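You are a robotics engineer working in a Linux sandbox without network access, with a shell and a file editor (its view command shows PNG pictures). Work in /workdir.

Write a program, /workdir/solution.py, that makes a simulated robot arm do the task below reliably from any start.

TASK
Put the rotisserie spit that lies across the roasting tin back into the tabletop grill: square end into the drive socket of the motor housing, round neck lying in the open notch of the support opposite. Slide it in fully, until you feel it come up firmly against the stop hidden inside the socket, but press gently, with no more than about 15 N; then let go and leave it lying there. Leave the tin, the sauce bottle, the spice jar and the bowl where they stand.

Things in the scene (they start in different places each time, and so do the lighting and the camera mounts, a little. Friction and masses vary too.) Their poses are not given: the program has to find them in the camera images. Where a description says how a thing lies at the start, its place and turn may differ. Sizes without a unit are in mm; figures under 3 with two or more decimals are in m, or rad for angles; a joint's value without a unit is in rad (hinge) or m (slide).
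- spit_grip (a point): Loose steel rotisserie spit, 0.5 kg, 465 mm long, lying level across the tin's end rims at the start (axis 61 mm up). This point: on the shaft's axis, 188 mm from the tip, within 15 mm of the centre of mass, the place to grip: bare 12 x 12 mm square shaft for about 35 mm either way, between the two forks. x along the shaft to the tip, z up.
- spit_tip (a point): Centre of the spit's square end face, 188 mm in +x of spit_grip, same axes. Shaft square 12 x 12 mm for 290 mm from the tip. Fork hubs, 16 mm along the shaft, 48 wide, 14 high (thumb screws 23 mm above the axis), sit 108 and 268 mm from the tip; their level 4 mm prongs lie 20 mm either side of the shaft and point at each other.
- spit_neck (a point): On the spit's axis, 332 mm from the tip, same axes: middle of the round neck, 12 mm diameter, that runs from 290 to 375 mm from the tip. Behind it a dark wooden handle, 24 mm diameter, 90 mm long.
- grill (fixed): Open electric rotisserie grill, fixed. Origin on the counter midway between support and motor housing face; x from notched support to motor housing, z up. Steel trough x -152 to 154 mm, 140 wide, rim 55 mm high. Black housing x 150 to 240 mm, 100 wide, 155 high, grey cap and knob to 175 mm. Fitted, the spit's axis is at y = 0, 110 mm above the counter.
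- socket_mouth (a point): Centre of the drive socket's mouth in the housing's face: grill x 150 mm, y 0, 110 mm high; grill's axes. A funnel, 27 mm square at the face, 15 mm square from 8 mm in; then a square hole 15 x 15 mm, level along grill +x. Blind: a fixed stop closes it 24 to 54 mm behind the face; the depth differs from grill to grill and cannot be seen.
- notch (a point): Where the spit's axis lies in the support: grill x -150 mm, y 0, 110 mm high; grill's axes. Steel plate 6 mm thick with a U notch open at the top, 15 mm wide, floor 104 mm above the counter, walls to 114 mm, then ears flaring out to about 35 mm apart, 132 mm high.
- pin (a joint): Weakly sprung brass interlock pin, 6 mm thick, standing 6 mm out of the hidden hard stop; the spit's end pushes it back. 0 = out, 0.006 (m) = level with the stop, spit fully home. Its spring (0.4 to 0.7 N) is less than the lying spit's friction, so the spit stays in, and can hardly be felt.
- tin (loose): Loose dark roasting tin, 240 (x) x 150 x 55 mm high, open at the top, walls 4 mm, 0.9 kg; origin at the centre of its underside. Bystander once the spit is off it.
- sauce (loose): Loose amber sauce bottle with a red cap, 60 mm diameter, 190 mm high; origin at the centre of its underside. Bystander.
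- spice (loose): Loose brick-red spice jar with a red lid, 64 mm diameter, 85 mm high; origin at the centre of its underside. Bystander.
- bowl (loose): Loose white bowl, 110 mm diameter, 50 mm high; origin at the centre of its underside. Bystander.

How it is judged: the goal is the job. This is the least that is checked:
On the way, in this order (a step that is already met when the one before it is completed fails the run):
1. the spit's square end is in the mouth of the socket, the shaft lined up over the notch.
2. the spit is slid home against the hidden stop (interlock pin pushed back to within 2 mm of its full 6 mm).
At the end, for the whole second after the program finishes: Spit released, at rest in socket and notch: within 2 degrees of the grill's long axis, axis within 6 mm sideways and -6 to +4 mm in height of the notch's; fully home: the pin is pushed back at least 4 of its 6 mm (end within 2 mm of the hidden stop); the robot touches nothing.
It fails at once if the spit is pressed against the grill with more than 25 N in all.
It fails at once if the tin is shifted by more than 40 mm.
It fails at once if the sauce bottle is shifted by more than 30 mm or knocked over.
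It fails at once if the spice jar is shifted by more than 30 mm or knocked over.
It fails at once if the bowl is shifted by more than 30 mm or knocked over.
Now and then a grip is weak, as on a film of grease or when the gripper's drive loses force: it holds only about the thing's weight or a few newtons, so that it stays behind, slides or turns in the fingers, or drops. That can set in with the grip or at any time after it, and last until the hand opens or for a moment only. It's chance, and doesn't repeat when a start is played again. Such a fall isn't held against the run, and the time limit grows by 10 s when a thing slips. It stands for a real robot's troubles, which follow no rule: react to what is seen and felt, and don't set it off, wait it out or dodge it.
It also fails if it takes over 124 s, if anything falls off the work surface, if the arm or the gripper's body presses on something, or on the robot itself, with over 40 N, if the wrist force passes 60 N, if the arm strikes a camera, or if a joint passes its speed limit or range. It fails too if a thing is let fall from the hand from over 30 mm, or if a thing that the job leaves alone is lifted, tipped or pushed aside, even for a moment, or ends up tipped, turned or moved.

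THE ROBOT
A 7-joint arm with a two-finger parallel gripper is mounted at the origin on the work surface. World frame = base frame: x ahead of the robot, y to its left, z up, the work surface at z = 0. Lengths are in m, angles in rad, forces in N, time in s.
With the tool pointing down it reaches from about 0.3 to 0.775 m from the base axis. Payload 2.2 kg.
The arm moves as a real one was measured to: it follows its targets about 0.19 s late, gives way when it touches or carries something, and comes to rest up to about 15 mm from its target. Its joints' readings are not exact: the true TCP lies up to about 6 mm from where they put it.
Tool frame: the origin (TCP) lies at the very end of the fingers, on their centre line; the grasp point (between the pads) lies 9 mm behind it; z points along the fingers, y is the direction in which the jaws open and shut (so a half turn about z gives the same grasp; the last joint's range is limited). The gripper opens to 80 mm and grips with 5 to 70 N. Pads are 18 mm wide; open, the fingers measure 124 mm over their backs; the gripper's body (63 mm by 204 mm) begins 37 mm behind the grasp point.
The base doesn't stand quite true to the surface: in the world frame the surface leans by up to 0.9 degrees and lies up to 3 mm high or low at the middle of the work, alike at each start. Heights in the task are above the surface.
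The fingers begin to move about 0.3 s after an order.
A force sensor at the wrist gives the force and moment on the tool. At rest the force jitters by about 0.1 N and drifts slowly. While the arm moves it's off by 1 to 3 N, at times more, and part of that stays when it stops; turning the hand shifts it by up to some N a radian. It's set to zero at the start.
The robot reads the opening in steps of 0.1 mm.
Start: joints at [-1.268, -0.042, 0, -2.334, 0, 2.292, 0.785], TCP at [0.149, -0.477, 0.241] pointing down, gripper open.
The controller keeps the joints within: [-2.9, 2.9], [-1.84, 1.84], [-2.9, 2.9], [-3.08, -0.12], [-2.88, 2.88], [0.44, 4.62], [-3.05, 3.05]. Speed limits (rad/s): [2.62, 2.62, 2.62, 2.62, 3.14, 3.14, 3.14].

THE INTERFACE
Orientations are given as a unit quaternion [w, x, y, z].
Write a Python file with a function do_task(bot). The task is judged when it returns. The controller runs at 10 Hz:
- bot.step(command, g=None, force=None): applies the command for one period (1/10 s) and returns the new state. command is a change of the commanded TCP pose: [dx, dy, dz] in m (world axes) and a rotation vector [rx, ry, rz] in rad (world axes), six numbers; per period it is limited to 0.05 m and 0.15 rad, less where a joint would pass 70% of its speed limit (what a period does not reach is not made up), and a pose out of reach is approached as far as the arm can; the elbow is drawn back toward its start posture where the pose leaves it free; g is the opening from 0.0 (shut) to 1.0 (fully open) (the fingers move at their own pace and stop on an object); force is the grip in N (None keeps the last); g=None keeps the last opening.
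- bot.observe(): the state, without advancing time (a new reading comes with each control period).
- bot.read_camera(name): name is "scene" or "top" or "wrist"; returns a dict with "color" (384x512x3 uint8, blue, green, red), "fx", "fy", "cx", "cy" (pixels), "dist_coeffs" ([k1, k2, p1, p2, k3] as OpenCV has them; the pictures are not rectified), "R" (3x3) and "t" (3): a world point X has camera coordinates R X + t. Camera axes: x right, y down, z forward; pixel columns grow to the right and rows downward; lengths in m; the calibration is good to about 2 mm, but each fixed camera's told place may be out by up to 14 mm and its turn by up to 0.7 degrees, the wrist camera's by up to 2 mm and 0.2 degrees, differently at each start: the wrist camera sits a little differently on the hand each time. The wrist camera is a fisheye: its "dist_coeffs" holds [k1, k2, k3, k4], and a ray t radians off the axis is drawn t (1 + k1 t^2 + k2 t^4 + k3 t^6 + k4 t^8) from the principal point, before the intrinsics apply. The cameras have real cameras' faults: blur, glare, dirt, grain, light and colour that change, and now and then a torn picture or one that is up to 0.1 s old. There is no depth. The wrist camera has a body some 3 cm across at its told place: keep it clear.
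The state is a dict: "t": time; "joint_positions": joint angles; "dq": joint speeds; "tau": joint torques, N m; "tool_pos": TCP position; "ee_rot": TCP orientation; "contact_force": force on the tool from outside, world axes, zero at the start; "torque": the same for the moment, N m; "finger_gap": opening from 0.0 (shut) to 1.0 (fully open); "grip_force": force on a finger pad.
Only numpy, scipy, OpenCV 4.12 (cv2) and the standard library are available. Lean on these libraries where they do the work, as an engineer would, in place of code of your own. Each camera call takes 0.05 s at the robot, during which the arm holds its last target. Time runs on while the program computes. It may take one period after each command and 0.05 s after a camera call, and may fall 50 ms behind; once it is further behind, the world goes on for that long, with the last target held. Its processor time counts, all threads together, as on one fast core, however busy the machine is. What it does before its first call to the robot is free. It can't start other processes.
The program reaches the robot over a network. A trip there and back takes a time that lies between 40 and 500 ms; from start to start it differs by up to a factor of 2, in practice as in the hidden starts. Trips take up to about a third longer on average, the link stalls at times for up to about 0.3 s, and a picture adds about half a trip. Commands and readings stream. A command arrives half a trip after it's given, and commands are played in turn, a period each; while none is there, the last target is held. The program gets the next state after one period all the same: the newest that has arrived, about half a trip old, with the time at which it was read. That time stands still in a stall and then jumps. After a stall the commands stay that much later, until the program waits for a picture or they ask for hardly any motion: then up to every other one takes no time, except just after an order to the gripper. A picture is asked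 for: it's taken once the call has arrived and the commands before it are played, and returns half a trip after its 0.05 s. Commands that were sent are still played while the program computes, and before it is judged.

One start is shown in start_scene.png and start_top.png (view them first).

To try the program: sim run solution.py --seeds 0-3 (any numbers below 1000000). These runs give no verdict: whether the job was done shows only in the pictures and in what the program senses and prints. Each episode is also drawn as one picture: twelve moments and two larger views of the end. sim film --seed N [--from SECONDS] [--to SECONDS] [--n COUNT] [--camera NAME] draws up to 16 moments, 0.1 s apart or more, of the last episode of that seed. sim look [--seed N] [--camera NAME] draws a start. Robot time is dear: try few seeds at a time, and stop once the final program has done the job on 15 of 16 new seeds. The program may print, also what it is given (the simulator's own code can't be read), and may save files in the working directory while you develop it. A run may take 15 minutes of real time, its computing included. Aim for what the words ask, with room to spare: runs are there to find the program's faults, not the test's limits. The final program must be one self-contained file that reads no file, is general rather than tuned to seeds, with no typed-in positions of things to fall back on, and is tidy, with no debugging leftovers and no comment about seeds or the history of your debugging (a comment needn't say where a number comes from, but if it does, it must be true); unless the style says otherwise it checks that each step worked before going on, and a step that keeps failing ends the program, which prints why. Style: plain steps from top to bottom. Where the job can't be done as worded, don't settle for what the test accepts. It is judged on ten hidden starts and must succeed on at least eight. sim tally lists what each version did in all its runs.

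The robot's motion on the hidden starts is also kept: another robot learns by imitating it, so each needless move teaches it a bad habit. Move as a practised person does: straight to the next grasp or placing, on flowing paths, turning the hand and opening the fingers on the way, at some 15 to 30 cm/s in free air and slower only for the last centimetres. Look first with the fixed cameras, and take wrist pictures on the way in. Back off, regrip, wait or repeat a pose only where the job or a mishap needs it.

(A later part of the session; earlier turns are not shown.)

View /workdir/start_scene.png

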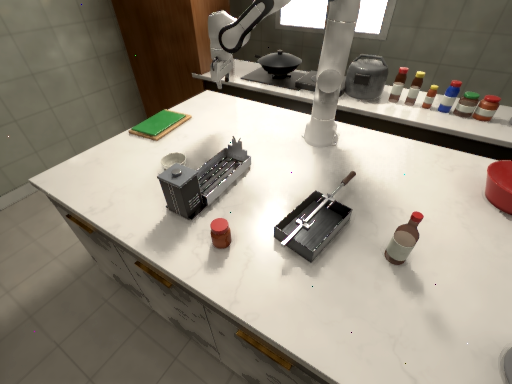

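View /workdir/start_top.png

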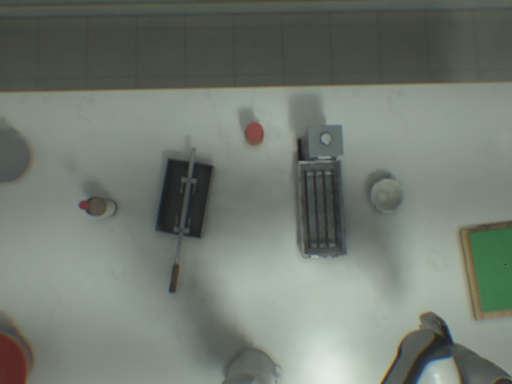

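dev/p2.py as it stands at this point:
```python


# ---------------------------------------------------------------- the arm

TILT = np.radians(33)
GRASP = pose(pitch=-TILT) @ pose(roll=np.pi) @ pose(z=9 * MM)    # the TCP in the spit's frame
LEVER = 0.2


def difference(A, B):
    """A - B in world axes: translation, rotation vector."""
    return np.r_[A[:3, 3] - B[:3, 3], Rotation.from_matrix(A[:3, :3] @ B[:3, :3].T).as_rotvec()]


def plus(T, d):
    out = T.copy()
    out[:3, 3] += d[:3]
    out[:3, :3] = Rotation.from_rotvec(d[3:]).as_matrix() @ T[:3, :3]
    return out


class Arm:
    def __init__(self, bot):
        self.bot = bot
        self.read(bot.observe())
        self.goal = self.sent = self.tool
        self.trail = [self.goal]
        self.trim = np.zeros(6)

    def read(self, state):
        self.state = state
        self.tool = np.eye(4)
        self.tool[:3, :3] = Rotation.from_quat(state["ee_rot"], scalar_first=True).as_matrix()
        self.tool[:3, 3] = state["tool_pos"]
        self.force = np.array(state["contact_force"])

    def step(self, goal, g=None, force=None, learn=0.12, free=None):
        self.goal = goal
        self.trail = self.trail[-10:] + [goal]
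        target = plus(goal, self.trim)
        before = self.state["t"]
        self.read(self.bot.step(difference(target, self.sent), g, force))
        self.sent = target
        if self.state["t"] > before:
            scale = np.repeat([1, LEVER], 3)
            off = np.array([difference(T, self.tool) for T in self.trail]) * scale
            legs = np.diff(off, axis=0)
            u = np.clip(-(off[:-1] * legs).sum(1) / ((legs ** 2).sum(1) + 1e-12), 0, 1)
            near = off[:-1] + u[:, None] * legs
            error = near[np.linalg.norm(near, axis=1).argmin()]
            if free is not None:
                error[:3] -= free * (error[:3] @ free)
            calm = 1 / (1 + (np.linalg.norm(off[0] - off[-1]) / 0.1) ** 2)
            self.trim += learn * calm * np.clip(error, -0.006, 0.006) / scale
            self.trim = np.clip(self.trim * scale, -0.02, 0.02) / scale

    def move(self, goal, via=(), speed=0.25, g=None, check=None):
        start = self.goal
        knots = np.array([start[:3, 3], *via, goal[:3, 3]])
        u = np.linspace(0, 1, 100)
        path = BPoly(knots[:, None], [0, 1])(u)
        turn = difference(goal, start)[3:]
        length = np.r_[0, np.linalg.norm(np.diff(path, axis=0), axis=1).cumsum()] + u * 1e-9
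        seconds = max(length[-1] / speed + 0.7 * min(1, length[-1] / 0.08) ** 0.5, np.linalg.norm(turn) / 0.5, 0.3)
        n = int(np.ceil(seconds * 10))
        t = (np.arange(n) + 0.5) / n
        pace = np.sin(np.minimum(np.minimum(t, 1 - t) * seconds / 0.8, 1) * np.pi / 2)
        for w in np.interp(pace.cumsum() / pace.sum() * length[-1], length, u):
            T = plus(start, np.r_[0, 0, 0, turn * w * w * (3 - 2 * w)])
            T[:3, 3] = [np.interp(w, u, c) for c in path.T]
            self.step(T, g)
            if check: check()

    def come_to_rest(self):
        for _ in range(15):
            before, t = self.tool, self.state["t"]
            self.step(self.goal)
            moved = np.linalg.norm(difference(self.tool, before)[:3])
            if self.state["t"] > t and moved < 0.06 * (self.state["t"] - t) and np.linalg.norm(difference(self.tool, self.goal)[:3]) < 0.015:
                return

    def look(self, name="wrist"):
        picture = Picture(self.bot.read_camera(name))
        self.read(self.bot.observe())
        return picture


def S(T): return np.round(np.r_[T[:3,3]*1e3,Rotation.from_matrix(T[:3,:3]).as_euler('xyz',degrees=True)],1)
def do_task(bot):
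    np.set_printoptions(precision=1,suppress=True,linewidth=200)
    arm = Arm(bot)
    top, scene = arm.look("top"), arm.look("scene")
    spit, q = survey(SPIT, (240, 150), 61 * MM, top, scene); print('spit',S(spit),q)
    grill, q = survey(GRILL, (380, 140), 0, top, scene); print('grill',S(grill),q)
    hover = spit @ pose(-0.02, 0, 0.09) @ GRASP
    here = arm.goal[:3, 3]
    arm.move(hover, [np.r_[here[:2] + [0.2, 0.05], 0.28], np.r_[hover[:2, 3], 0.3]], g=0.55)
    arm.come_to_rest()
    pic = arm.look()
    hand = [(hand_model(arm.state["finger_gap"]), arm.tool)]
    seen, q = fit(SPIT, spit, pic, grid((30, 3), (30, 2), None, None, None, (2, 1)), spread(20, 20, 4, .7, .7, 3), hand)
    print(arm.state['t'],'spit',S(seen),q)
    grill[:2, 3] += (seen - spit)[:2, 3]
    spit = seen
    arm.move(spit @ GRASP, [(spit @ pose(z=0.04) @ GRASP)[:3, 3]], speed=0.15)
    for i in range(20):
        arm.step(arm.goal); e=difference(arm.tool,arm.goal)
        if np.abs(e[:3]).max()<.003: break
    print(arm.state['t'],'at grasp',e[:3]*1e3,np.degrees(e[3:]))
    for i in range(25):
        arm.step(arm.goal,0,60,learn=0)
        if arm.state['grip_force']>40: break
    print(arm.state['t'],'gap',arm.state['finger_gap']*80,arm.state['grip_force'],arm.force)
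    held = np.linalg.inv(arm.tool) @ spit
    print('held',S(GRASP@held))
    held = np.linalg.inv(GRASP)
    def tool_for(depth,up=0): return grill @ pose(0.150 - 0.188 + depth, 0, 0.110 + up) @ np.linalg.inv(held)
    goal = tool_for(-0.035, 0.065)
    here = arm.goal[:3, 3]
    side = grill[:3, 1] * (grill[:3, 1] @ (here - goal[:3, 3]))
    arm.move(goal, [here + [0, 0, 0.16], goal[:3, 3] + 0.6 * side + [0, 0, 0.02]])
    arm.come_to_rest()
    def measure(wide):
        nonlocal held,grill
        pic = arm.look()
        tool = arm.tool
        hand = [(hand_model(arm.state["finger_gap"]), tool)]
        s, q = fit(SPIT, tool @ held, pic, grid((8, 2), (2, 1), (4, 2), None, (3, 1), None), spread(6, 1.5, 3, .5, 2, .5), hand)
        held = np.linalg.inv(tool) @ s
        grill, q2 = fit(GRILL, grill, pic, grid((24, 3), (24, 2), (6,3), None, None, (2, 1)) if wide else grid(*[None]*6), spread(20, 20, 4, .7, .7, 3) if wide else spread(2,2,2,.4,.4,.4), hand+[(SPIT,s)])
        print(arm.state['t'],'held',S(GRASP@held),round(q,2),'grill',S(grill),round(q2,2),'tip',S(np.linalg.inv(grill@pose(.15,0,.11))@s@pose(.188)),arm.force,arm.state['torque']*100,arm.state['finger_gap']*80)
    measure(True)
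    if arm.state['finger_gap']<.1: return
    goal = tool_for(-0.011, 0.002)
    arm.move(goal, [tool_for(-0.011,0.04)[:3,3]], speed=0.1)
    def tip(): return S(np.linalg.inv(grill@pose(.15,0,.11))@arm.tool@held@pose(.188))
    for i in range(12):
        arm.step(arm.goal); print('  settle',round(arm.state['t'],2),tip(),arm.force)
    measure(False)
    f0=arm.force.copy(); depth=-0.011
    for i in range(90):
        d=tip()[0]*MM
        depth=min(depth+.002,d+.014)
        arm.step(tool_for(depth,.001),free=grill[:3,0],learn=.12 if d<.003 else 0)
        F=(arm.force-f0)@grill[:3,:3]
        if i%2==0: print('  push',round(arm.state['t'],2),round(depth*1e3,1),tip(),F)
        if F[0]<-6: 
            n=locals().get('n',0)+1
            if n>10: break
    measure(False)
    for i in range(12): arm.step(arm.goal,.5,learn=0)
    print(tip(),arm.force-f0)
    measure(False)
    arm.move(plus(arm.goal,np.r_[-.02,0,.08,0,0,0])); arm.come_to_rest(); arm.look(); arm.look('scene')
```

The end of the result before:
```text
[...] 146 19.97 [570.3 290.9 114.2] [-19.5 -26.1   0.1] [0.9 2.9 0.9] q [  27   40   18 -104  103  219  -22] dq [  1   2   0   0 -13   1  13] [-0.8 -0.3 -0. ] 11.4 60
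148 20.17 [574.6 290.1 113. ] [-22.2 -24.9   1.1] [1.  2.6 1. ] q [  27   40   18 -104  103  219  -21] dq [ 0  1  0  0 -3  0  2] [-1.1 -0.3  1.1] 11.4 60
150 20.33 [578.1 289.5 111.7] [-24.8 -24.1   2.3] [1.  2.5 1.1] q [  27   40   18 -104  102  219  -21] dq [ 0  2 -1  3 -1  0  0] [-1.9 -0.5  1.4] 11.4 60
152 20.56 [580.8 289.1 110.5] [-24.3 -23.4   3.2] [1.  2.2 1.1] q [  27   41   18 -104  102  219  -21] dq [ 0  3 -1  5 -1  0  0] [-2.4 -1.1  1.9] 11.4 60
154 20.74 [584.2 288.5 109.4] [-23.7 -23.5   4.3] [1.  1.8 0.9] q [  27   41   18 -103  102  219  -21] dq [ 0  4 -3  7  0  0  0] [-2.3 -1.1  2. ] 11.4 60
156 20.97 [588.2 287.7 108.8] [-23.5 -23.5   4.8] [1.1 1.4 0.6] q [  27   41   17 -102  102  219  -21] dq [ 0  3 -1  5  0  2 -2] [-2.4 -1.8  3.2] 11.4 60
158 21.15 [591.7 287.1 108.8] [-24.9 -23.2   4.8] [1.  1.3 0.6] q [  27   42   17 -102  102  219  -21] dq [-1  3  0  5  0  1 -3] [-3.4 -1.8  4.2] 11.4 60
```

```bash
cd /workdir; mkdir -p data/tilt; mv data/r_* data/tilt; python3 - <<'E'
s=open('dev/p2.py').read()
s=s.replace("TILT = np.radians(33)","TILT = 0")
s=s.replace("calm = 1 / (1 + (np.linalg.norm(off[0] - off[-1]) / 0.1) ** 2)","calm = 1 / (1 + (np.linalg.norm(off[0] - off[-1]) / 0.15) ** 2)")
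s=s.replace("learn=0.12","learn=0.15")
s=s.replace("""    arm.move(hover, [np.r_[here[:2] + [0.2, 0.05], 0.28], np.r_[hover[:2, 3], 0.3]], g=0.55)""","""    there = hover[:3, 3]
    a, b = np.arctan2(here[1], here[0]), np.arctan2(there[1], there[0])
    k = 4 / 3 * np.tan((b - a) / 4)
    arm.move(hover, [here + k * np.array([-here[1], here[0], 0]), np.r_[there[:2] - 0.6 * k * np.array([-there[1], there[0]]), 0.26]], g=0.45)""")
s=s.replace("""    held = np.linalg.inv(GRASP)
""","""    h=offset(np.linalg.inv(GRASP),held); h[[1,3,5]]=0; held=shifted(np.linalg.inv(GRASP),h); arm.trim[2]+=.005
""")
s=s.replace("        held = np.linalg.inv(tool) @ s\n","        h2 = np.linalg.inv(tool) @ s\n").replace("S(GRASP@held),round(q,2)","S(GRASP@h2),round(q,2)")
a=s.index("    f0=arm.force.copy()");b=s.index("    arm.move(plus(arm.goal,np.r_[-.02")
s=s[:a]+"""    f0=arm.force.copy(); ax=grill[:3,0]; along=arm.trim[:3]@ax; arm.trim[:3]-=ax*along; depth=-0.011+along; n=0
    for i in range(90):
        d=tip()[0]*MM
        depth=min(depth+.002,d+.013)
        arm.step(tool_for(depth,.001),free=grill[:3,0],learn=.15 if d<.003 else 0)
        F=(arm.force-f0)@grill[:3,:3]
        if i%3==0: print('  push',round(arm.state['t'],2),round(depth*1e3,1),tip(),F,arm.state['torque']*100)
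        if F[0]<-5: 
            n+=1
            if n>10: break
    d=tip()[0]*MM
    for dd in np.r_[np.linspace(depth,d+.004,5),[d+.004]*6]:
        arm.step(tool_for(dd,.001),learn=0); print('  ease',tip(),(arm.force-f0)@grill[:3,:3])
    measure(False)
    for i in range(12): arm.step(arm.goal,.45,learn=0)
    print(tip(),arm.force-f0)
    arm.look()
"""+s[b:]
s=s.replace("np.r_[-.02,0,.08,0,0,0])); arm.come_to_rest(); arm.look(); arm.look('scene')","np.r_[0,0,.1,0,0,0])); arm.come_to_rest(); arm.look(); arm.look('scene')")
s=s.replace("print('  settle'","i%2 and print('  settle'")
open('dev/p2.py','w').write(s)
E
cat dev/p1.py dev/p2.py dev/wrap.py > dev/try.py; sim run dev/try.py --seeds 1-4
```

```text
seed 1: ran (38.7 s, 1.16 s of it while the program computed)
  peaks (forces smoothed over 0.04 s; joint_speed as a share of its limit): {'wrist_N': 6.47, 'joint_speed': 0.24}
  printed:
    data/r_1799216064496701209.pkl
    spit [544.2 230.4  61.    0.   -0.   -4.3] 0.8505392546015167
    grill [ 505.3 -222.4   -0.     0.    -0.    10.2] 0.6793455064312639
    7.925 spit [554.2 223.7  65.    0.5   0.6  -3.7] 0.728390049967827
    11.25 at grasp [ 2.9  2.5 -1.7] [0.1 0.1 0.3]
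    12.5083 gap 11.38285714285714 59.96488094329834 [-0.2  0.6  1.7]
    held [-4.9  0.9  2.4  0.5  0.3  0.1]
    17.15 held [-9.3  1.8  5.1  0.1  0.5  0.1] 0.86 grill [ 510.6 -237.8    0.7    0.4   -0.    10.5] 0.64 tip [-38.4  24.1  66.    0.3   0.2   0.3] [ 0.4  1.4 -5.3] [ 0.9 -3.4  1.1] 11.38285714285714
      settle 18.94 [-12.8   5.6  20.7  -0.6   0.2   0.2] [ 0.4  0.8 -5.3]
      settle 19.12 [-10.8   1.6  11.1  -0.7   0.3   0. ] [ 0.1 -1.  -5.2]
      settle 19.28 [-10.   -2.    6.8  -0.7   0.3  -0.1] [ 1.1  0.6 -5.6]
      settle 19.53 [-9.3 -2.8  3.2 -0.5  0.3 -0.2] [ 0.5  0.8 -5.5]
      settle 19.73 [-8.5 -4.1  4.1 -0.5  0.2 -0.3] [-0.1  1.3 -5.4]
      settle 19.9 [-8.4 -5.4  4.8 -0.4  0.1 -0.4] [ 0.1  1.2 -5.5]
    20.775 held [-9.  -1.9 -1.9  0.1  3.1 -0.2] 0.7 grill [ 510.7 -238.    -0.6    0.3   -0.2   10.5] 0.58 tip [-12.1  -7.5  -8.1   0.3   2.7  -0.8] [ 0.2  1.  -5. ] [-0.6 -2.2  0.9] 11.38285714285714
      push 20.88 0.3 [-7.8 -5.2  5.2  0.2 -0.  -0.7] [-0.1 -0.2 -0.1] [ 0.4 -0.7  1.7]
      push 21.18 5.2 [-7.8 -5.1  5.2  0.2 -0.  -0.6] [ 0.2  0.  -0.1] [ 0.4 -1.4  2.7]
      push 21.48 5.2 [-7.7 -4.8  4.8  0.3 -0.  -0.7] [-0.  -0.3 -0.2] [-10.   -1.9   7.1]
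      push 21.79 6.0 [-5.5 -3.1  2.9  0.3 -0.1 -0.4] [ 0.3 -0.9 -0.1] [-32.2  -0.6  19.8]
      push 22.09 9.0 [-3.8 -1.7  2.3  0.4 -0.2 -0.2] [-0.3 -1.5  0.3] [-40.5   8.3  24.2]
      push 22.39 9.5 [-3.2 -0.5  2.5  0.4 -0.3 -0. ] [-0.3 -1.9  0.7] [-46.8  11.   28. ]
      push 22.63 10.8 [-1.5  0.5  3.   0.4 -0.3  0.1] [-0.9 -2.4  1. ] [-54.2  12.   32.3]
      push 22.98 13.1 [ 0.2  2.1  2.6  0.3 -0.3  0.5] [-0.3 -1.9  1.3] [-50.   16.5  28.9]
      push 23.28 13.6 [ 0.9  3.7  2.2  0.2 -0.3  0.8] [-0.6 -1.1  1.4] [-41.3  16.7  24.4]
      push 23.57 14.5 [ 2.2  3.8  1.8  0.1 -0.2  0.9] [-0.8 -1.2  1.4] [-38.8  28.1  11.9]
      push 23.88 16.0 [ 3.3  2.8  1.2 -0.  -0.1  0.7] [-0.5 -1.1  1.4] [-34.6  26.3  13.3]
      push 24.17 17.0 [ 4.3  1.7  0.8 -0.2 -0.1  0.5] [-0.7 -0.8  1.5] [-30.5  25.6  17.3]
      push 24.48 18.5 [ 6.   0.   0.7 -0.3 -0.1  0.1] [-0.1 -1.   1.2] [-31.   25.1  20.2]
      push 24.79 19.7 [ 7.1 -0.6  0.5 -0.4 -0.1  0. ] [-0.2 -1.   1.2] [-33.2  27.8  19.8]
      push 25.07 21.0 [ 8.3 -0.5  0.6 -0.4 -0.1  0. ] [-0.3 -1.4  1.4] [-32.2  28.7  21.4]
      push 25.38 22.6 [10.2 -0.5  0.8 -0.5 -0.2  0. ] [-0.5 -0.8  1.4] [-31.7  30.7  20.9]
      push 25.68 23.9 [11.3 -0.5  0.9 -0.5 -0.2  0. ] [-0.3 -1.3  1.2] [-31.   32.   19.6]
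      push 25.98 25.2 [12.8 -0.6  1.1 -0.6 -0.2  0. ] [-0.3 -0.8  1.2] [-29.1  34.7  19.6]
      push 26.27 27.0 [14.5 -0.6  1.3 -0.6 -0.3  0. ] [-0.2 -1.2  1.6] [-28.5  37.1  19.7]
      push 26.57 28.3 [15.7 -0.7  1.4 -0.6 -0.3  0. ] [-0.6 -1.1  1.4] [-28.4  39.6  20. ]
      push 26.89 29.7 [17.5 -0.8  1.6 -0.7 -0.4  0. ] [-0.9 -0.8  2.1] [-27.5  41.   18. ]
      push 27.18 31.5 [19.  -0.9  1.8 -0.7 -0.5  0. ] [-0.5 -0.9  1.9] [-27.1  43.   17.9]
      push 27.49 32.8 [20.4 -1.1  2.  -0.8 -0.5 -0. ] [-0.8 -0.8  1.9] [-24.   46.2  16.9]
      push 27.77 34.5 [22.  -1.2  2.2 -0.8 -0.6 -0. ] [-0.8 -0.7  2.4] [-25.   48.   16.3]
      push 28.07 36.1 [23.5 -1.4  2.4 -0.8 -0.7 -0. ] [-0.2 -0.7  2.2] [-21.8  50.1  15.1]
      push 28.35 37.5 [24.8 -1.5  2.6 -0.9 -0.7 -0.1] [-0.1 -0.8  2.2] [-22.   52.7  14.5]
      push 28.68 39.1 [26.7 -1.8  2.9 -0.9 -0.8 -0.1] [-0.6 -0.3  2.1] [-20.   57.7  12.4]
      push 28.93 40.6 [27.9 -1.9  3.1 -0.9 -0.9 -0.1] [-0.5 -0.4  2.4] [-19.3  58.5  14.6]
      push 29.27 41.9 [29.4 -2.1  3.1 -0.9 -0.9 -0.1] [-0.6 -0.4  2.1] [-19.4  57.9  13.8]
      push 29.58 43.6 [31.1 -2.2  3.1 -0.9 -0.9 -0.1] [-0.3 -0.6  2.5] [-18.1  58.7  13.8]
      ease [32.2 -2.3  3.1 -0.9 -0.9 -0.2] [-0.4 -0.4  2.5]
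      ease [32.8 -2.4  3.1 -0.9 -0.9 -0.2] [-0.4 -0.2  2.3]
      ease [33.2 -2.4  3.1 -0.9 -0.9 -0.2] [-0.7 -0.2  2.5]
      ease [33.6 -2.5  3.2 -0.9 -0.9 -0.2] [-0.8  0.   2.4]
      ease [34.3 -2.5  3.2 -0.9 -0.9 -0.2] [-0.5 -0.3  2.8]
      ease [34.7 -2.6  3.2 -0.9 -0.9 -0.2] [-0.2 -0.1  2.7]
      ease [35.1 -2.6  3.2 -0.8 -0.9 -0.2] [-0.1  0.1  2.4]
      ease [35.2 -2.7  3.2 -0.8 -0.9 -0.2] [-0.2  0.   2.6]
      ease [35.2 -2.7  3.2 -0.8 -0.9 -0.2] [0.1 0.3 2.5]
      ease [35.2 -2.7  3.2 -0.8 -0.9 -0.2] [0.  0.3 2.7]
      ease [35.2 -2.7  3.2 -0.8 -0.9 -0.2] [0.2 0.1 2.9]
    31.7 held [-7.7  2.3  2.4 -0.   1.   0.1] 0.77 grill [ 510.5 -238.4   -0.8    0.2   -0.2   10.7] 0.51 tip [32.7 -0.3  1.2 -0.8 -0.3 -0.3] [ 0.1  0.9 -2.1] [-13.4  50.1  10.5] 11.38285714285714
    [35.5 -2.9  3.6 -0.8 -0.9 -0.4] [0.  0.4 5.2]
seed 2: ran (34.36 s, 1.39 s of it while the program computed)
  peaks (forces smoothed over 0.04 s; joint_speed as a share of its limit): {'wrist_N': 7.97, 'joint_speed': 0.23}
  printed:
    data/r_1799216064499942029.pkl
    spit [ 551.8 -234.    61.     0.    -0.    -9.8] 0.8720687312531412
    grill [535.9 225.7  -0.   -0.    0.   -9.4] 0.7064266753532249
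    5.8833 spit [ 549.7 -244.    60.6   -0.2   -0.1   -9.2] 0.8215013269380698
    7.95 at grasp [0.3 1.5 2.2] [ 0.   0.1 -0.3]
    9.0333 gap 11.52 59.98858988285065 [-0.6  0.3  0.3]
    held [-2.5 -0.5 -1.4  0.1  0.   0.2]
    13.3333 held [-5.4  0.6 -3.2 -0.1  0.7  0.2] 0.75 grill [527.7 227.7  -8.   -0.5  -0.3  -8.9] 0.51 tip [-31.8 -23.9  67.    0.5   1.1  -0.8] [-0.3  0.2 -5.2] [ 5.2 -4.3 -1.3] 11.52
      settle 15.45 [-10.5  -3.7  26.6   0.1  -0.    0.3] [-0.  -0.1 -3.7]
      settle 15.65 [-10.6  -2.8   8.8  -0.1   0.3   0.4] [ 0.6 -0.4 -5.2]
      settle 15.84 [-9.3 -1.5  6.6 -0.2  0.2  0.5] [-2.  -3.1  0.6]
      settle 16.04 [-8.4 -1.7  7.4 -0.4  0.1  0.5] [-1.6 -3.   0.1]
      settle 16.25 [-8.4 -1.   7.7 -0.5 -0.   0.6] [-1.6 -3.4  0.3]
      settle 16.45 [-8.4 -0.5  8.1 -0.6 -0.1  0.7] [-1.6 -3.7  0.3]
    17.15 held [-4.6  1.5 -5.4 -0.1  3.1  0.3] 0.67 grill [527.4 225.8  -4.9  -0.4  -0.4  -8.9] 0.41 tip [-10.6   4.8  -8.7  -1.    2.8   1.1] [-1.1 -4.2  1. ] [-68.8  79.   45.1] 11.52
      push 17.26 -2.2 [-8.2  2.5  5.4 -0.9 -0.3  0.8] [ 0.  -0.1  0.2] [-68.   79.9  42. ]
      push 17.56 3.8 [-8.2  2.5  5.4 -0.9 -0.3  0.8] [ 0.1 -0.2  0.2] [-69.   80.4  42.9]
      push 17.82 4.9 [-8.   1.8  5.3 -0.9 -0.2  0.7] [-1.2  0.3  0.1] [-62.9 105.4  42.2]
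      push 18.11 6.1 [-6.4 -1.8  5.4 -0.7 -0.2 -0. ] [-1.1  0.6 -1. ] [-64.8  89.8  43.3]
      push 18.45 7.9 [-5.1 -5.3  3.7 -0.4  0.  -0.8] [-1.5 -0.5  0.2] [-83.5 113.9  54.3]
      push 18.75 8.2 [-4.4 -5.9  2.5 -0.1  0.2 -1. ] [-1.4 -1.1  0.7] [-90.6 122.4  59.7]
      push 18.97 9.8 [-3.1 -5.3  1.6  0.1  0.3 -0.9] [-1.5 -0.9  0.9] [-93.1 128.5  63.1]
      push 19.35 11.0 [-1.9 -2.4  0.1  0.3  0.3 -0.4] [-1.5 -1.7  1.1] [-94.3 126.9  61.7]
      push 19.65 11.6 [-0.9 -0.3 -0.   0.3  0.2 -0. ] [-1.3 -1.7  1.3] [-98.1 129.6  64. ]
      push 19.94 13.2 [ 0.6  1.5 -0.3  0.3  0.1  0.3] [-1.2 -1.   0.3] [-94.7 120.2  62.2]
      push 20.25 14.3 [ 1.6  2.3 -0.4  0.2 -0.   0.4] [-1.2 -1.4  0.9] [-95.8 124.6  62.1]
      push 20.56 15.2 [ 2.8  2.4 -0.   0.2 -0.1  0.4] [-1.4 -1.3  0.8] [-94.2 128.4  62.5]
      push 20.84 16.8 [ 4.2  2.2  0.3  0.1 -0.2  0.4] [-1.5 -1.5  0.5] [-92.4 121.7  60.4]
      push 21.15 18.1 [ 5.5  2.   0.9  0.1 -0.3  0.3] [-1.6 -1.1  0.2] [-89.3 119.1  59.2]
      push 21.46 19.5 [ 7.1  1.6  1.5  0.1 -0.4  0.2] [-1.3 -1.   0.1] [-86.8 118.5  60. ]
      push 21.75 21.0 [ 8.5  1.3  1.4  0.1 -0.5  0.2] [-1.6 -1.3  0.3] [-89.5 120.   60.9]
      push 22.05 22.3 [ 9.8  1.   1.5  0.1 -0.6  0.1] [-0.9 -1.7  0.3] [-89.4 121.1  63.4]
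      push 22.35 23.8 [11.5  1.   1.6  0.1 -0.6  0.1] [-1.3 -1.   0.1] [-89.9 121.8  62.8]
      push 22.65 25.5 [13.   1.1  1.6  0.2 -0.7  0.1] [-1.6 -1.5  0.1] [-88.9 122.4  65.2]
      push 22.95 26.9 [14.4  1.3  1.7  0.2 -0.7  0.1] [-1.3 -1.  -0.1] [-89.4 123.7  64.4]
      push 23.24 28.6 [16.1  1.4  1.8  0.2 -0.8  0.1] [-1.5 -1.3  0.1] [-89.4 122.9  66.5]
      push 23.54 30.2 [17.6  1.7  1.8  0.3 -0.9  0.2] [-1.5 -1.2  0.3] [-89.2 126.2  66.3]
      push 23.84 31.6 [18.6  1.8  1.8  0.3 -0.9  0.2] [-2.5 -1.7  0.8] [-93.6 144.8  65.3]
      push 24.16 31.7 [18.7  1.9  1.7  0.3 -0.9  0.2] [-3.3 -1.5  1.1] [-92.5 163.9  66.2]
      push 24.46 31.7 [18.8  2.   1.5  0.4 -0.8  0.2] [-3.8 -1.8  1.5] [-94.7 183.2  65.6]
      push 24.74 31.8 [18.8  2.   1.5  0.4 -0.8  0.2] [-4.1 -1.9  1.6] [-94.1 183.9  67. ]
      push 25.05 31.8 [18.8  2.   1.5  0.4 -0.8  0.2] [-4.1 -2.1  1.4] [-94.2 186.   65.9]
      push 25.34 31.8 [18.8  2.   1.5  0.4 -0.8  0.2] [-4.1 -2.1  1.4] [-93.8 186.   67.1]
      push 25.66 31.8 [18.8  2.   1.5  0.4 -0.8  0.2] [-4.2 -1.9  1.7] [-92.9 186.7  66.1]
      push 25.95 31.8 [18.8  2.   1.5  0.4 -0.8  0.2] [-4.1 -1.8  1.2] [-94.6 185.3  66.8]
      ease [18.8  2.   1.5  0.4 -0.8  0.2] [-4.3 -1.9  1.6]
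      ease [18.8  2.   1.5  0.4 -0.8  0.2] [-4.1 -2.   1.5]
      ease [18.8  2.   1.5  0.4 -0.8  0.2] [-4.2 -2.   1.3]
      ease [18.8  2.   1.5  0.4 -0.8  0.2] [-4.3 -2.   1.2]
      ease [18.8  2.   1.5  0.4 -0.8  0.2] [-4.2 -2.   1.4]
      ease [18.8  2.   1.4  0.4 -0.8  0.2] [-4.4 -2.2  1.3]
      ease [18.8  2.   1.5  0.4 -0.8  0.2] [-4.  -2.4  1.3]
      ease [18.7  2.1  1.4  0.4 -0.8  0.2] [-3.2 -2.3  1. ]
      ease [18.7  2.2  1.4  0.4 -0.8  0.2] [-2.1 -2.4  0.5]
      ease [18.6  2.3  1.4  0.4 -0.8  0.2] [-1.  -2.4 -0.1]
      ease [18.6  2.3  1.4  0.3 -0.8  0.3] [-0.7 -2.3  0.2]
    27.925 held [-4.7  2.6 -8.2 -0.1  3.4  0.7] 0.69 grill [526.7 225.4  -4.6  -0.4  -0.5  -8.9] 0.38 tip [ 17.1   7.9 -16.7   0.3   2.5   1. ] [-2.2 -6.3  1. ] [-109.2  117.7   67.2] 11.52
    [18.7 11.9  5.3  0.9 -1.1 -0. ] [ 1.   4.1 -1.3]
seed 3: ran (34.69 s, 1.25 s of it while the program computed)
  peaks (forces smoothed over 0.04 s; joint_speed as a share of its limit): {'wrist_N': 6.37, 'joint_speed': 0.22}
  printed:
    data/r_1799216064502323561.pkl
    spit [484.9 257.2  61.    0.    0.  -10.4] 0.8482214945722697
    grill [ 526.1 -245.8   -0.    -0.     0.     2. ] 0.7293408391242011
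    7.0917 spit [487.4 265.9  61.5   0.6  -0.3 -10. ] 0.7148286458345473
    9.1667 at grasp [0.1 1.5 2. ] [ 0.3  0.4 -0.2]
    10.2083 gap 11.38285714285714 59.95106220245361 [-0.5 -0.7  0.6]
    held [-2.5 -1.6 -0.5  0.1 -0.1 -0.2]
    14.5083 held [ 0.6  2.1  2.1  0.1 -0.3 -0.3] 0.75 grill [ 526.2 -243.9   -2.5    0.     0.4    2.4] 0.62 tip [-32.8  16.8  71.1   0.2  -0.7  -0.4] [-0.6  0.2 -5.7] [ 0.7  1.4 -0.9] 11.38285714285714
      settle 16.38 [-15.4   4.1  10.6   0.4   1.5  -0.1] [-0.7 -0.8 -5.4]
      settle 16.57 [-14.    1.9   3.9   0.4   1.3  -0.2] [-0.3 -0.1 -5.5]
      settle 16.77 [-12.8  -0.3   3.1   0.3   1.   -0.4] [-0.4 -0.3 -5.9]
      settle 16.99 [-11.4  -2.1   5.3   0.2   0.5  -0.5] [-0.4 -0.  -5.4]
      settle 17.18 [-10.2  -3.    7.1   0.1   0.1  -0.5] [ 0.   0.6 -5.8]
      settle 17.38 [-9.2 -3.4  8.4  0.1 -0.3 -0.4] [-0.2 -0.2 -5.5]
    17.9833 held [ 1.1  1.3  3.3  0.2  0.5 -0.2] 0.75 grill [ 526.2 -244.7   -2.2    0.     0.7    2.1] 0.56 tip [-4.8 -0.3  9.7  0.4 -0.4 -0.1] [-0.3 -0.1 -5.6] [3.3 2.3 1.2] 11.38285714285714
      push 18.08 1.5 [-8.4 -0.9  7.6  0.2 -1.   0.1] [-0.1  0.   0.2] [ 1.   4.2 -0.3]
      push 18.38 4.7 [-8.3 -0.9  7.6  0.2 -1.   0.1] [ 0.2 -0.3  0.3] [-0.5  1.9 -0.6]
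      push 18.69 4.9 [-6.7  0.5  6.3  0.2 -1.   0.3] [-0.6  0.6 -0.3] [ 2.6  2.3 -0.3]
      push 18.98 8.5 [-4.   2.   4.2  0.3 -1.   0.5] [-0.2  0.2  0.4] [-0.1  2.9  0.4]
      push 19.28 9.6 [-2.5  3.2  2.9  0.3 -0.9  0.7] [-0.5 -0.3  0.5] [-0.3  3.   0.9]
      push 19.57 13.1 [ 1.   3.   2.2 -0.  -0.9  0.7] [0.1 0.4 0.1] [0.2 0.5 0.7]
      push 19.88 15.3 [ 3.2  1.2  1.7 -0.3 -0.8  0.5] [0.2 0.5 0.3] [2.9 2.  0.1]
      push 20.18 18.7 [ 6.8  0.1  1.5 -0.4 -0.6  0.2] [-0.3  0.1 -0.5] [10.2  2.1  5. ]
      push 20.47 21.5 [ 9.3 -0.1  1.  -0.4 -0.3  0.1] [-0.4  0.4 -0.1] [11.5  0.9  6.7]
      push 20.78 24.7 [12.9 -0.   1.1 -0.3 -0.2  0. ] [-0.6  0.  -0. ] [11.2  0.1  7.3]
      push 21.08 27.7 [15.6 -0.   0.8 -0.4 -0.2  0. ] [-0.7  0.5  0.1] [10.7  1.6  6.1]
      push 21.38 30.6 [18.8  0.   0.9 -0.4 -0.2  0. ] [-0.3  0.4  0.1] [9.7 1.  6.2]
      push 21.67 33.9 [21.7  0.   0.8 -0.4 -0.2  0. ] [-0.4  0.6  0.3] [8.7 0.3 6.3]
      push 21.98 36.6 [24.7 -0.   0.7 -0.4 -0.2  0. ] [-0.3  0.4 -0.1] [11.3  0.   5.3]
      push 22.28 39.9 [27.9 -0.   0.7 -0.4 -0.2  0. ] [-0.4  0.8  0.4] [11.2 -0.3  5.6]
      push 22.57 42.5 [30.1 -0.1  0.3 -0.4 -0.1  0. ] [-0.9  0.4  0.3] [10.6  8.   7.2]
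      push 22.88 44.9 [33.  -0.1  0.3 -0.3 -0.1  0. ] [-1.   0.6  0.2] [11.7 10.   7.2]
      push 23.18 47.5 [35.1 -0.2  0.1 -0.3 -0.1  0. ] [-2.2  0.5  0.5] [10.  37.5  8.1]
      push 23.46 48.2 [35.2 -0.3 -1.  -0.2  0.2  0. ] [-2.7  0.8  0.5] [11.1 46.8  8.9]
      push 23.76 48.2 [35.2 -0.3 -1.8 -0.2  0.4  0. ] [-4.   1.   0.7] [11.7 64.7 10.9]
      push 24.07 48.2 [35.2 -0.4 -1.9 -0.2  0.4  0.1] [-4.3  1.1  0.9] [14.2 64.8 11.3]
      push 24.38 48.2 [35.2 -0.4 -1.9 -0.2  0.4  0.1] [-4.3  1.2  1. ] [12.8 64.5 11.9]
      push 24.68 48.2 [35.2 -0.4 -1.9 -0.2  0.5  0.1] [-4.1  0.9  0.9] [14.  64.7 11.2]
      push 24.99 48.2 [35.2 -0.4 -1.9 -0.2  0.5  0.1] [-4.5  1.1  0.8] [13.  64.8 12.4]
      push 25.27 48.2 [35.2 -0.4 -1.9 -0.2  0.5  0.1] [-4.4  1.1  1.1] [14.4 65.4 12.5]
      push 25.55 48.2 [35.2 -0.4 -1.9 -0.2  0.5  0.1] [-4.4  1.1  1.1] [14.7 66.1 13.1]
      push 25.88 48.2 [35.2 -0.4 -1.9 -0.2  0.5  0.1] [-4.6  1.1  1. ] [14.5 66.4 12.8]
      push 26.17 48.2 [35.2 -0.4 -2.  -0.2  0.5  0.1] [-4.3  1.1  1.1] [14.9 64.6 12.8]
      push 26.48 48.2 [35.2 -0.4 -2.  -0.2  0.5  0.1] [-4.5  1.1  1.1] [13.8 65.3 12.2]
      push 26.78 48.2 [35.2 -0.4 -2.  -0.2  0.5  0.1] [-4.2  1.3  1. ] [14.4 63.7 13.5]
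      ease [35.2 -0.4 -2.  -0.2  0.5  0.1] [-4.4  0.9  1. ]
      ease [35.2 -0.5 -2.  -0.2  0.5  0.1] [-4.3  1.   0.8]
      ease [35.2 -0.4 -2.  -0.2  0.5  0.1] [-4.5  1.   1.1]
      ease [35.2 -0.4 -2.  -0.2  0.5  0.1] [-4.2  1.1  1.1]
      ease [35.2 -0.4 -2.  -0.2  0.5  0.1] [-4.4  1.1  1.1]
      ease [35.2 -0.5 -2.  -0.2  0.5  0.1] [-4.   1.   0.7]
      ease [35.1 -0.6 -2.  -0.2  0.5  0.1] [-3.1  0.8  0.9]
      ease [35.1 -0.7 -1.9 -0.2  0.4  0.1] [-2.6  0.7  0.7]
      ease [35.1 -0.8 -1.9 -0.2  0.4  0. ] [-2.   0.8  0.6]
      ease [35.  -0.9 -1.9 -0.2  0.4  0. ] [-0.9  0.7  0.7]
      ease [35.  -0.9 -1.9 -0.2  0.4  0. ] [-1.4  0.9  0.4]
    28.7 held [1.3 1.6 2.5 0.2 0.3 0.1] 0.75 grill [ 527.7 -244.7   -2.1   -0.     0.9    1.9] 0.52 tip [37.1  1.8 -0.   0.1  0.7  0.4] [-1.9  0.8 -5.1] [22.1 14.4 16.6] 11.38285714285714
    [36.7 -3.9  3.7 -0.4 -0.2  0. ] [0.1 0.3 5.5]
seed 4: ran (35.51 s, 1.45 s of it while the program computed)
  peaks (forces smoothed over 0.04 s; joint_speed as a share of its limit): {'wrist_N': 8.99, 'joint_speed': 0.21}
  printed:
    data/r_1799216064501506849.pkl
    spit [ 494.1 -275.6   61.    -0.     0.   -10. ] 0.8559791683006197
    grill [566.5 266.2  -0.    0.    0.  -10. ] 0.7076315544295472
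    6.075 spit [ 512.1 -279.7   60.4    0.3    0.5   -8.8] 0.7831189873285705
    8.2167 at grasp [-0.4  1.2  0.8] [ 0.4 -0.   0.1]
    9.3417 gap 11.52 49.89483654499054 [ 1.2 -0.2  1. ]
    held [-1.6  1.7 -0.4  0.7 -0.2 -0.4]
    14.0083 held [-5.   0.  -3.9 -0.1  0.4  0.1] 0.75 grill [582.6 273.   -3.7  -0.1  -0.5  -8.8] 0.63 tip [-31.9 -22.5  61.2  -0.3   0.9  -1.6] [ 0.8  0.2 -4.9] [ 6.6 -6.5 -0.8] 11.52
      settle 16.08 [-16.2  -8.9  20.7  -1.1   1.3  -0.9] [-0.4 -0.8 -5.7]
      settle 16.29 [-14.8  -7.    7.4  -1.2   1.4  -0.3] [-0.3 -1.8 -5.1]
      settle 16.49 [-14.2  -4.5   3.2  -1.2   1.3   0.1] [-1.5 -3.  -0.1]
      settle 16.69 [-13.2  -1.9   4.9  -1.2   1.1   0.6] [-0.6 -2.9 -1.5]
      settle 16.89 [-12.1  -0.2   6.5  -1.1   0.7   0.9] [-1.5 -3.2 -1.3]
      settle 17.08 [-10.9   1.2   7.9  -0.9   0.4   1.1] [-1.4 -3.5 -1. ]
    17.8833 held [-3.9  1.1 -1.8  0.1  0.6  0.6] 0.66 grill [582.3 271.5  -0.7   0.1  -0.6  -9.2] 0.53 tip [-9.   8.   3.8 -0.2  0.5  2.1] [-2.1 -5.5  0.2] [-102.2  112.8   61.1] 11.52
      push 17.97 1.3 [-6.6  5.2  7.8 -0.3 -0.3  1.6] [-0.1 -0.1  0.2] [-102.4  114.4   62.8]
      push 18.23 6.4 [-6.6  5.2  7.8 -0.3 -0.3  1.6] [0.1 0.2 0.1] [-101.3  114.1   62.4]
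      push 18.56 6.6 [-5.7  3.9  8.1 -0.2 -0.4  1.3] [-0.9 -0.3 -0.1] [-103.5  115.1   63.2]
      push 18.86 8.8 [-4.   0.   7.1  0.1 -0.3  0.6] [-0.5  0.3  0.5] [-89.3 120.   57.9]
      push 19.18 9.1 [-3.9 -2.4  5.5  0.2 -0.1  0.1] [-0.2  0.1  1.4] [-97.9 137.3  65.4]
      push 19.48 9.3 [-3.2 -3.3  3.   0.3  0.1 -0.3] [-0.7 -0.3  2. ] [-96.1 147.3  66.7]
      push 19.77 10.6 [-2.2 -3.2  0.2  0.3  0.1 -0.5] [-0.  -0.1  1. ] [-96.8 116.4  57.4]
      push 20.05 11.2 [-1.7 -2.5 -1.6  0.2  0.2 -0.4] [-0.3 -0.6  1.7] [-105.4  146.5   71.8]
      push 20.35 12.1 [-0.4 -1.8 -2.3  0.1  0.1 -0.4] [-0.5 -0.7  2. ] [-105.5  138.4   74.1]
      push 20.67 13.7 [ 1.  -1.1 -1.7  0.1 -0.1 -0.3] [-0.3 -0.4  1.8] [-102.4  138.1   71.8]
      push 20.98 14.4 [ 1.9 -0.1 -0.8  0.1 -0.2 -0.1] [-0.4 -0.4  1.3] [-101.7  135.1   69.6]
      push 21.27 15.9 [ 3.2  0.6  0.   0.1 -0.3  0.1] [-1.4 -0.4  1.5] [-104.7  149.3   69.1]
      push 21.57 16.2 [ 3.2  0.9  0.1  0.1 -0.3  0.1] [-1.9 -1.1  1.3] [-106.2  166.    65.1]
      push 21.88 16.3 [ 3.3  1.   0.   0.1 -0.3  0.2] [-2.9 -1.   1.2] [-105.5  183.    64. ]
      push 22.18 16.3 [ 3.3  0.9 -0.1  0.2 -0.3  0.2] [-2.9 -0.7  1.1] [-104.9  186.    65.5]
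      push 22.48 16.3 [ 3.3  0.9 -0.1  0.2 -0.3  0.2] [-3.  -0.9  1.1] [-107.2  188.4   65.1]
      push 22.78 16.3 [ 3.3  0.9 -0.1  0.2 -0.3  0.2] [-3.  -0.9  1.1] [-105.8  187.3   62.7]
      push 23.06 16.3 [ 3.3  0.9 -0.1  0.2 -0.3  0.2] [-3.1 -0.8  1.2] [-105.6  190.5   63.5]
      push 23.38 16.3 [ 3.3  0.9 -0.1  0.2 -0.3  0.2] [-3.2 -1.1  1.6] [-108.7  191.4   62.4]
      push 23.68 16.3 [ 3.3  0.9 -0.1  0.2 -0.3  0.2] [-3.1 -1.1  1.7] [-109.2  193.1   63.9]
      push 23.98 16.3 [ 3.3  0.9 -0.1  0.2 -0.3  0.2] [-3.4 -1.2  1.6] [-109.2  192.7   64.6]
      push 24.26 16.3 [ 3.3  0.9 -0.1  0.2 -0.3  0.2] [-3.5 -1.2  1.7] [-109.3  194.9   65.2]
      push 24.57 16.3 [ 3.3  0.9 -0.1  0.2 -0.3  0.2] [-3.7 -1.3  1.8] [-110.3  197.2   63.7]
      push 24.88 16.3 [ 3.3  0.9 -0.1  0.2 -0.3  0.2] [-3.5 -1.3  1.8] [-110.7  197.3   63.6]
      push 25.16 16.3 [ 3.3  0.9 -0.1  0.2 -0.3  0.2] [-3.4 -1.3  1.9] [-111.2  199.1   63.1]
      push 25.48 16.3 [ 3.3  0.9 -0.1  0.2 -0.3  0.2] [-3.3 -1.3  2. ] [-112.2  200.5   63.2]
      push 25.77 16.3 [ 3.3  1.  -0.1  0.2 -0.3  0.2] [-3.3 -1.1  1.4] [-108.9  194.1   64.2]
      push 26.08 16.3 [ 3.3  1.  -0.1  0.2 -0.3  0.2] [-3.2 -1.   1.9] [-109.   194.2   64.3]
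      push 26.35 16.3 [ 3.3  1.  -0.1  0.2 -0.3  0.2] [-3.3 -1.   1.6] [-109.5  195.7   64.3]
      push 26.65 16.3 [ 3.3  1.  -0.1  0.2 -0.3  0.2] [-3.3 -1.1  1.7] [-111.3  195.2   64.3]
      ease [ 3.3  1.  -0.1  0.2 -0.3  0.2] [-3.3 -1.2  1.4]
      ease [ 3.3  1.  -0.1  0.2 -0.3  0.2] [-3.2 -1.   1.6]
      ease [ 3.3  1.  -0.1  0.2 -0.3  0.2] [-3.3 -1.   1.8]
      ease [ 3.3  1.  -0.1  0.2 -0.3  0.2] [-3.2 -1.   1.7]
      ease [ 3.3  1.  -0.1  0.2 -0.3  0.2] [-3.5 -1.   1.7]
      ease [ 3.3  1.  -0.1  0.2 -0.3  0.2] [-3.3 -1.1  1.8]
      ease [ 3.3  1.  -0.1  0.2 -0.3  0.2] [-3.2 -1.1  1.8]
      ease [ 3.3  1.  -0.1  0.2 -0.3  0.2] [-2.4 -1.1  1. ]
      ease [ 3.2  1.2 -0.1  0.1 -0.3  0.2] [-0.7 -0.8  1. ]
      ease [ 3.2  1.3 -0.   0.1 -0.3  0.2] [ 0.4 -0.7  0.9]
      ease [ 3.1  1.4  0.   0.1 -0.3  0.2] [ 0.9 -0.6  1. ]
    28.6917 held [-3.6  1.8 -6.8 -0.1  1.2  1.3] 0.65 grill [582.2 271.2  -0.4   0.2  -0.7  -9.3] 0.53 tip [  1.2   8.4 -11.5  -0.1   1.1   1.6] [-1.2 -6.7  1.3] [-114.9  103.2   66.7] 11.52
    [ 2.9 13.5  6.1  0.9 -0.8  0.2] [ 3.   4.8 -0.3]
seed 1 drawn, picture: /workdir/pics/film_12_1.png
seed 2 drawn, picture: /workdir/pics/film_12_2.png
seed 3 drawn, picture: /workdir/pics/film_12_3.png
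seed 4 drawn, picture: /workdir/pics/film_12_4.png
4 run
```

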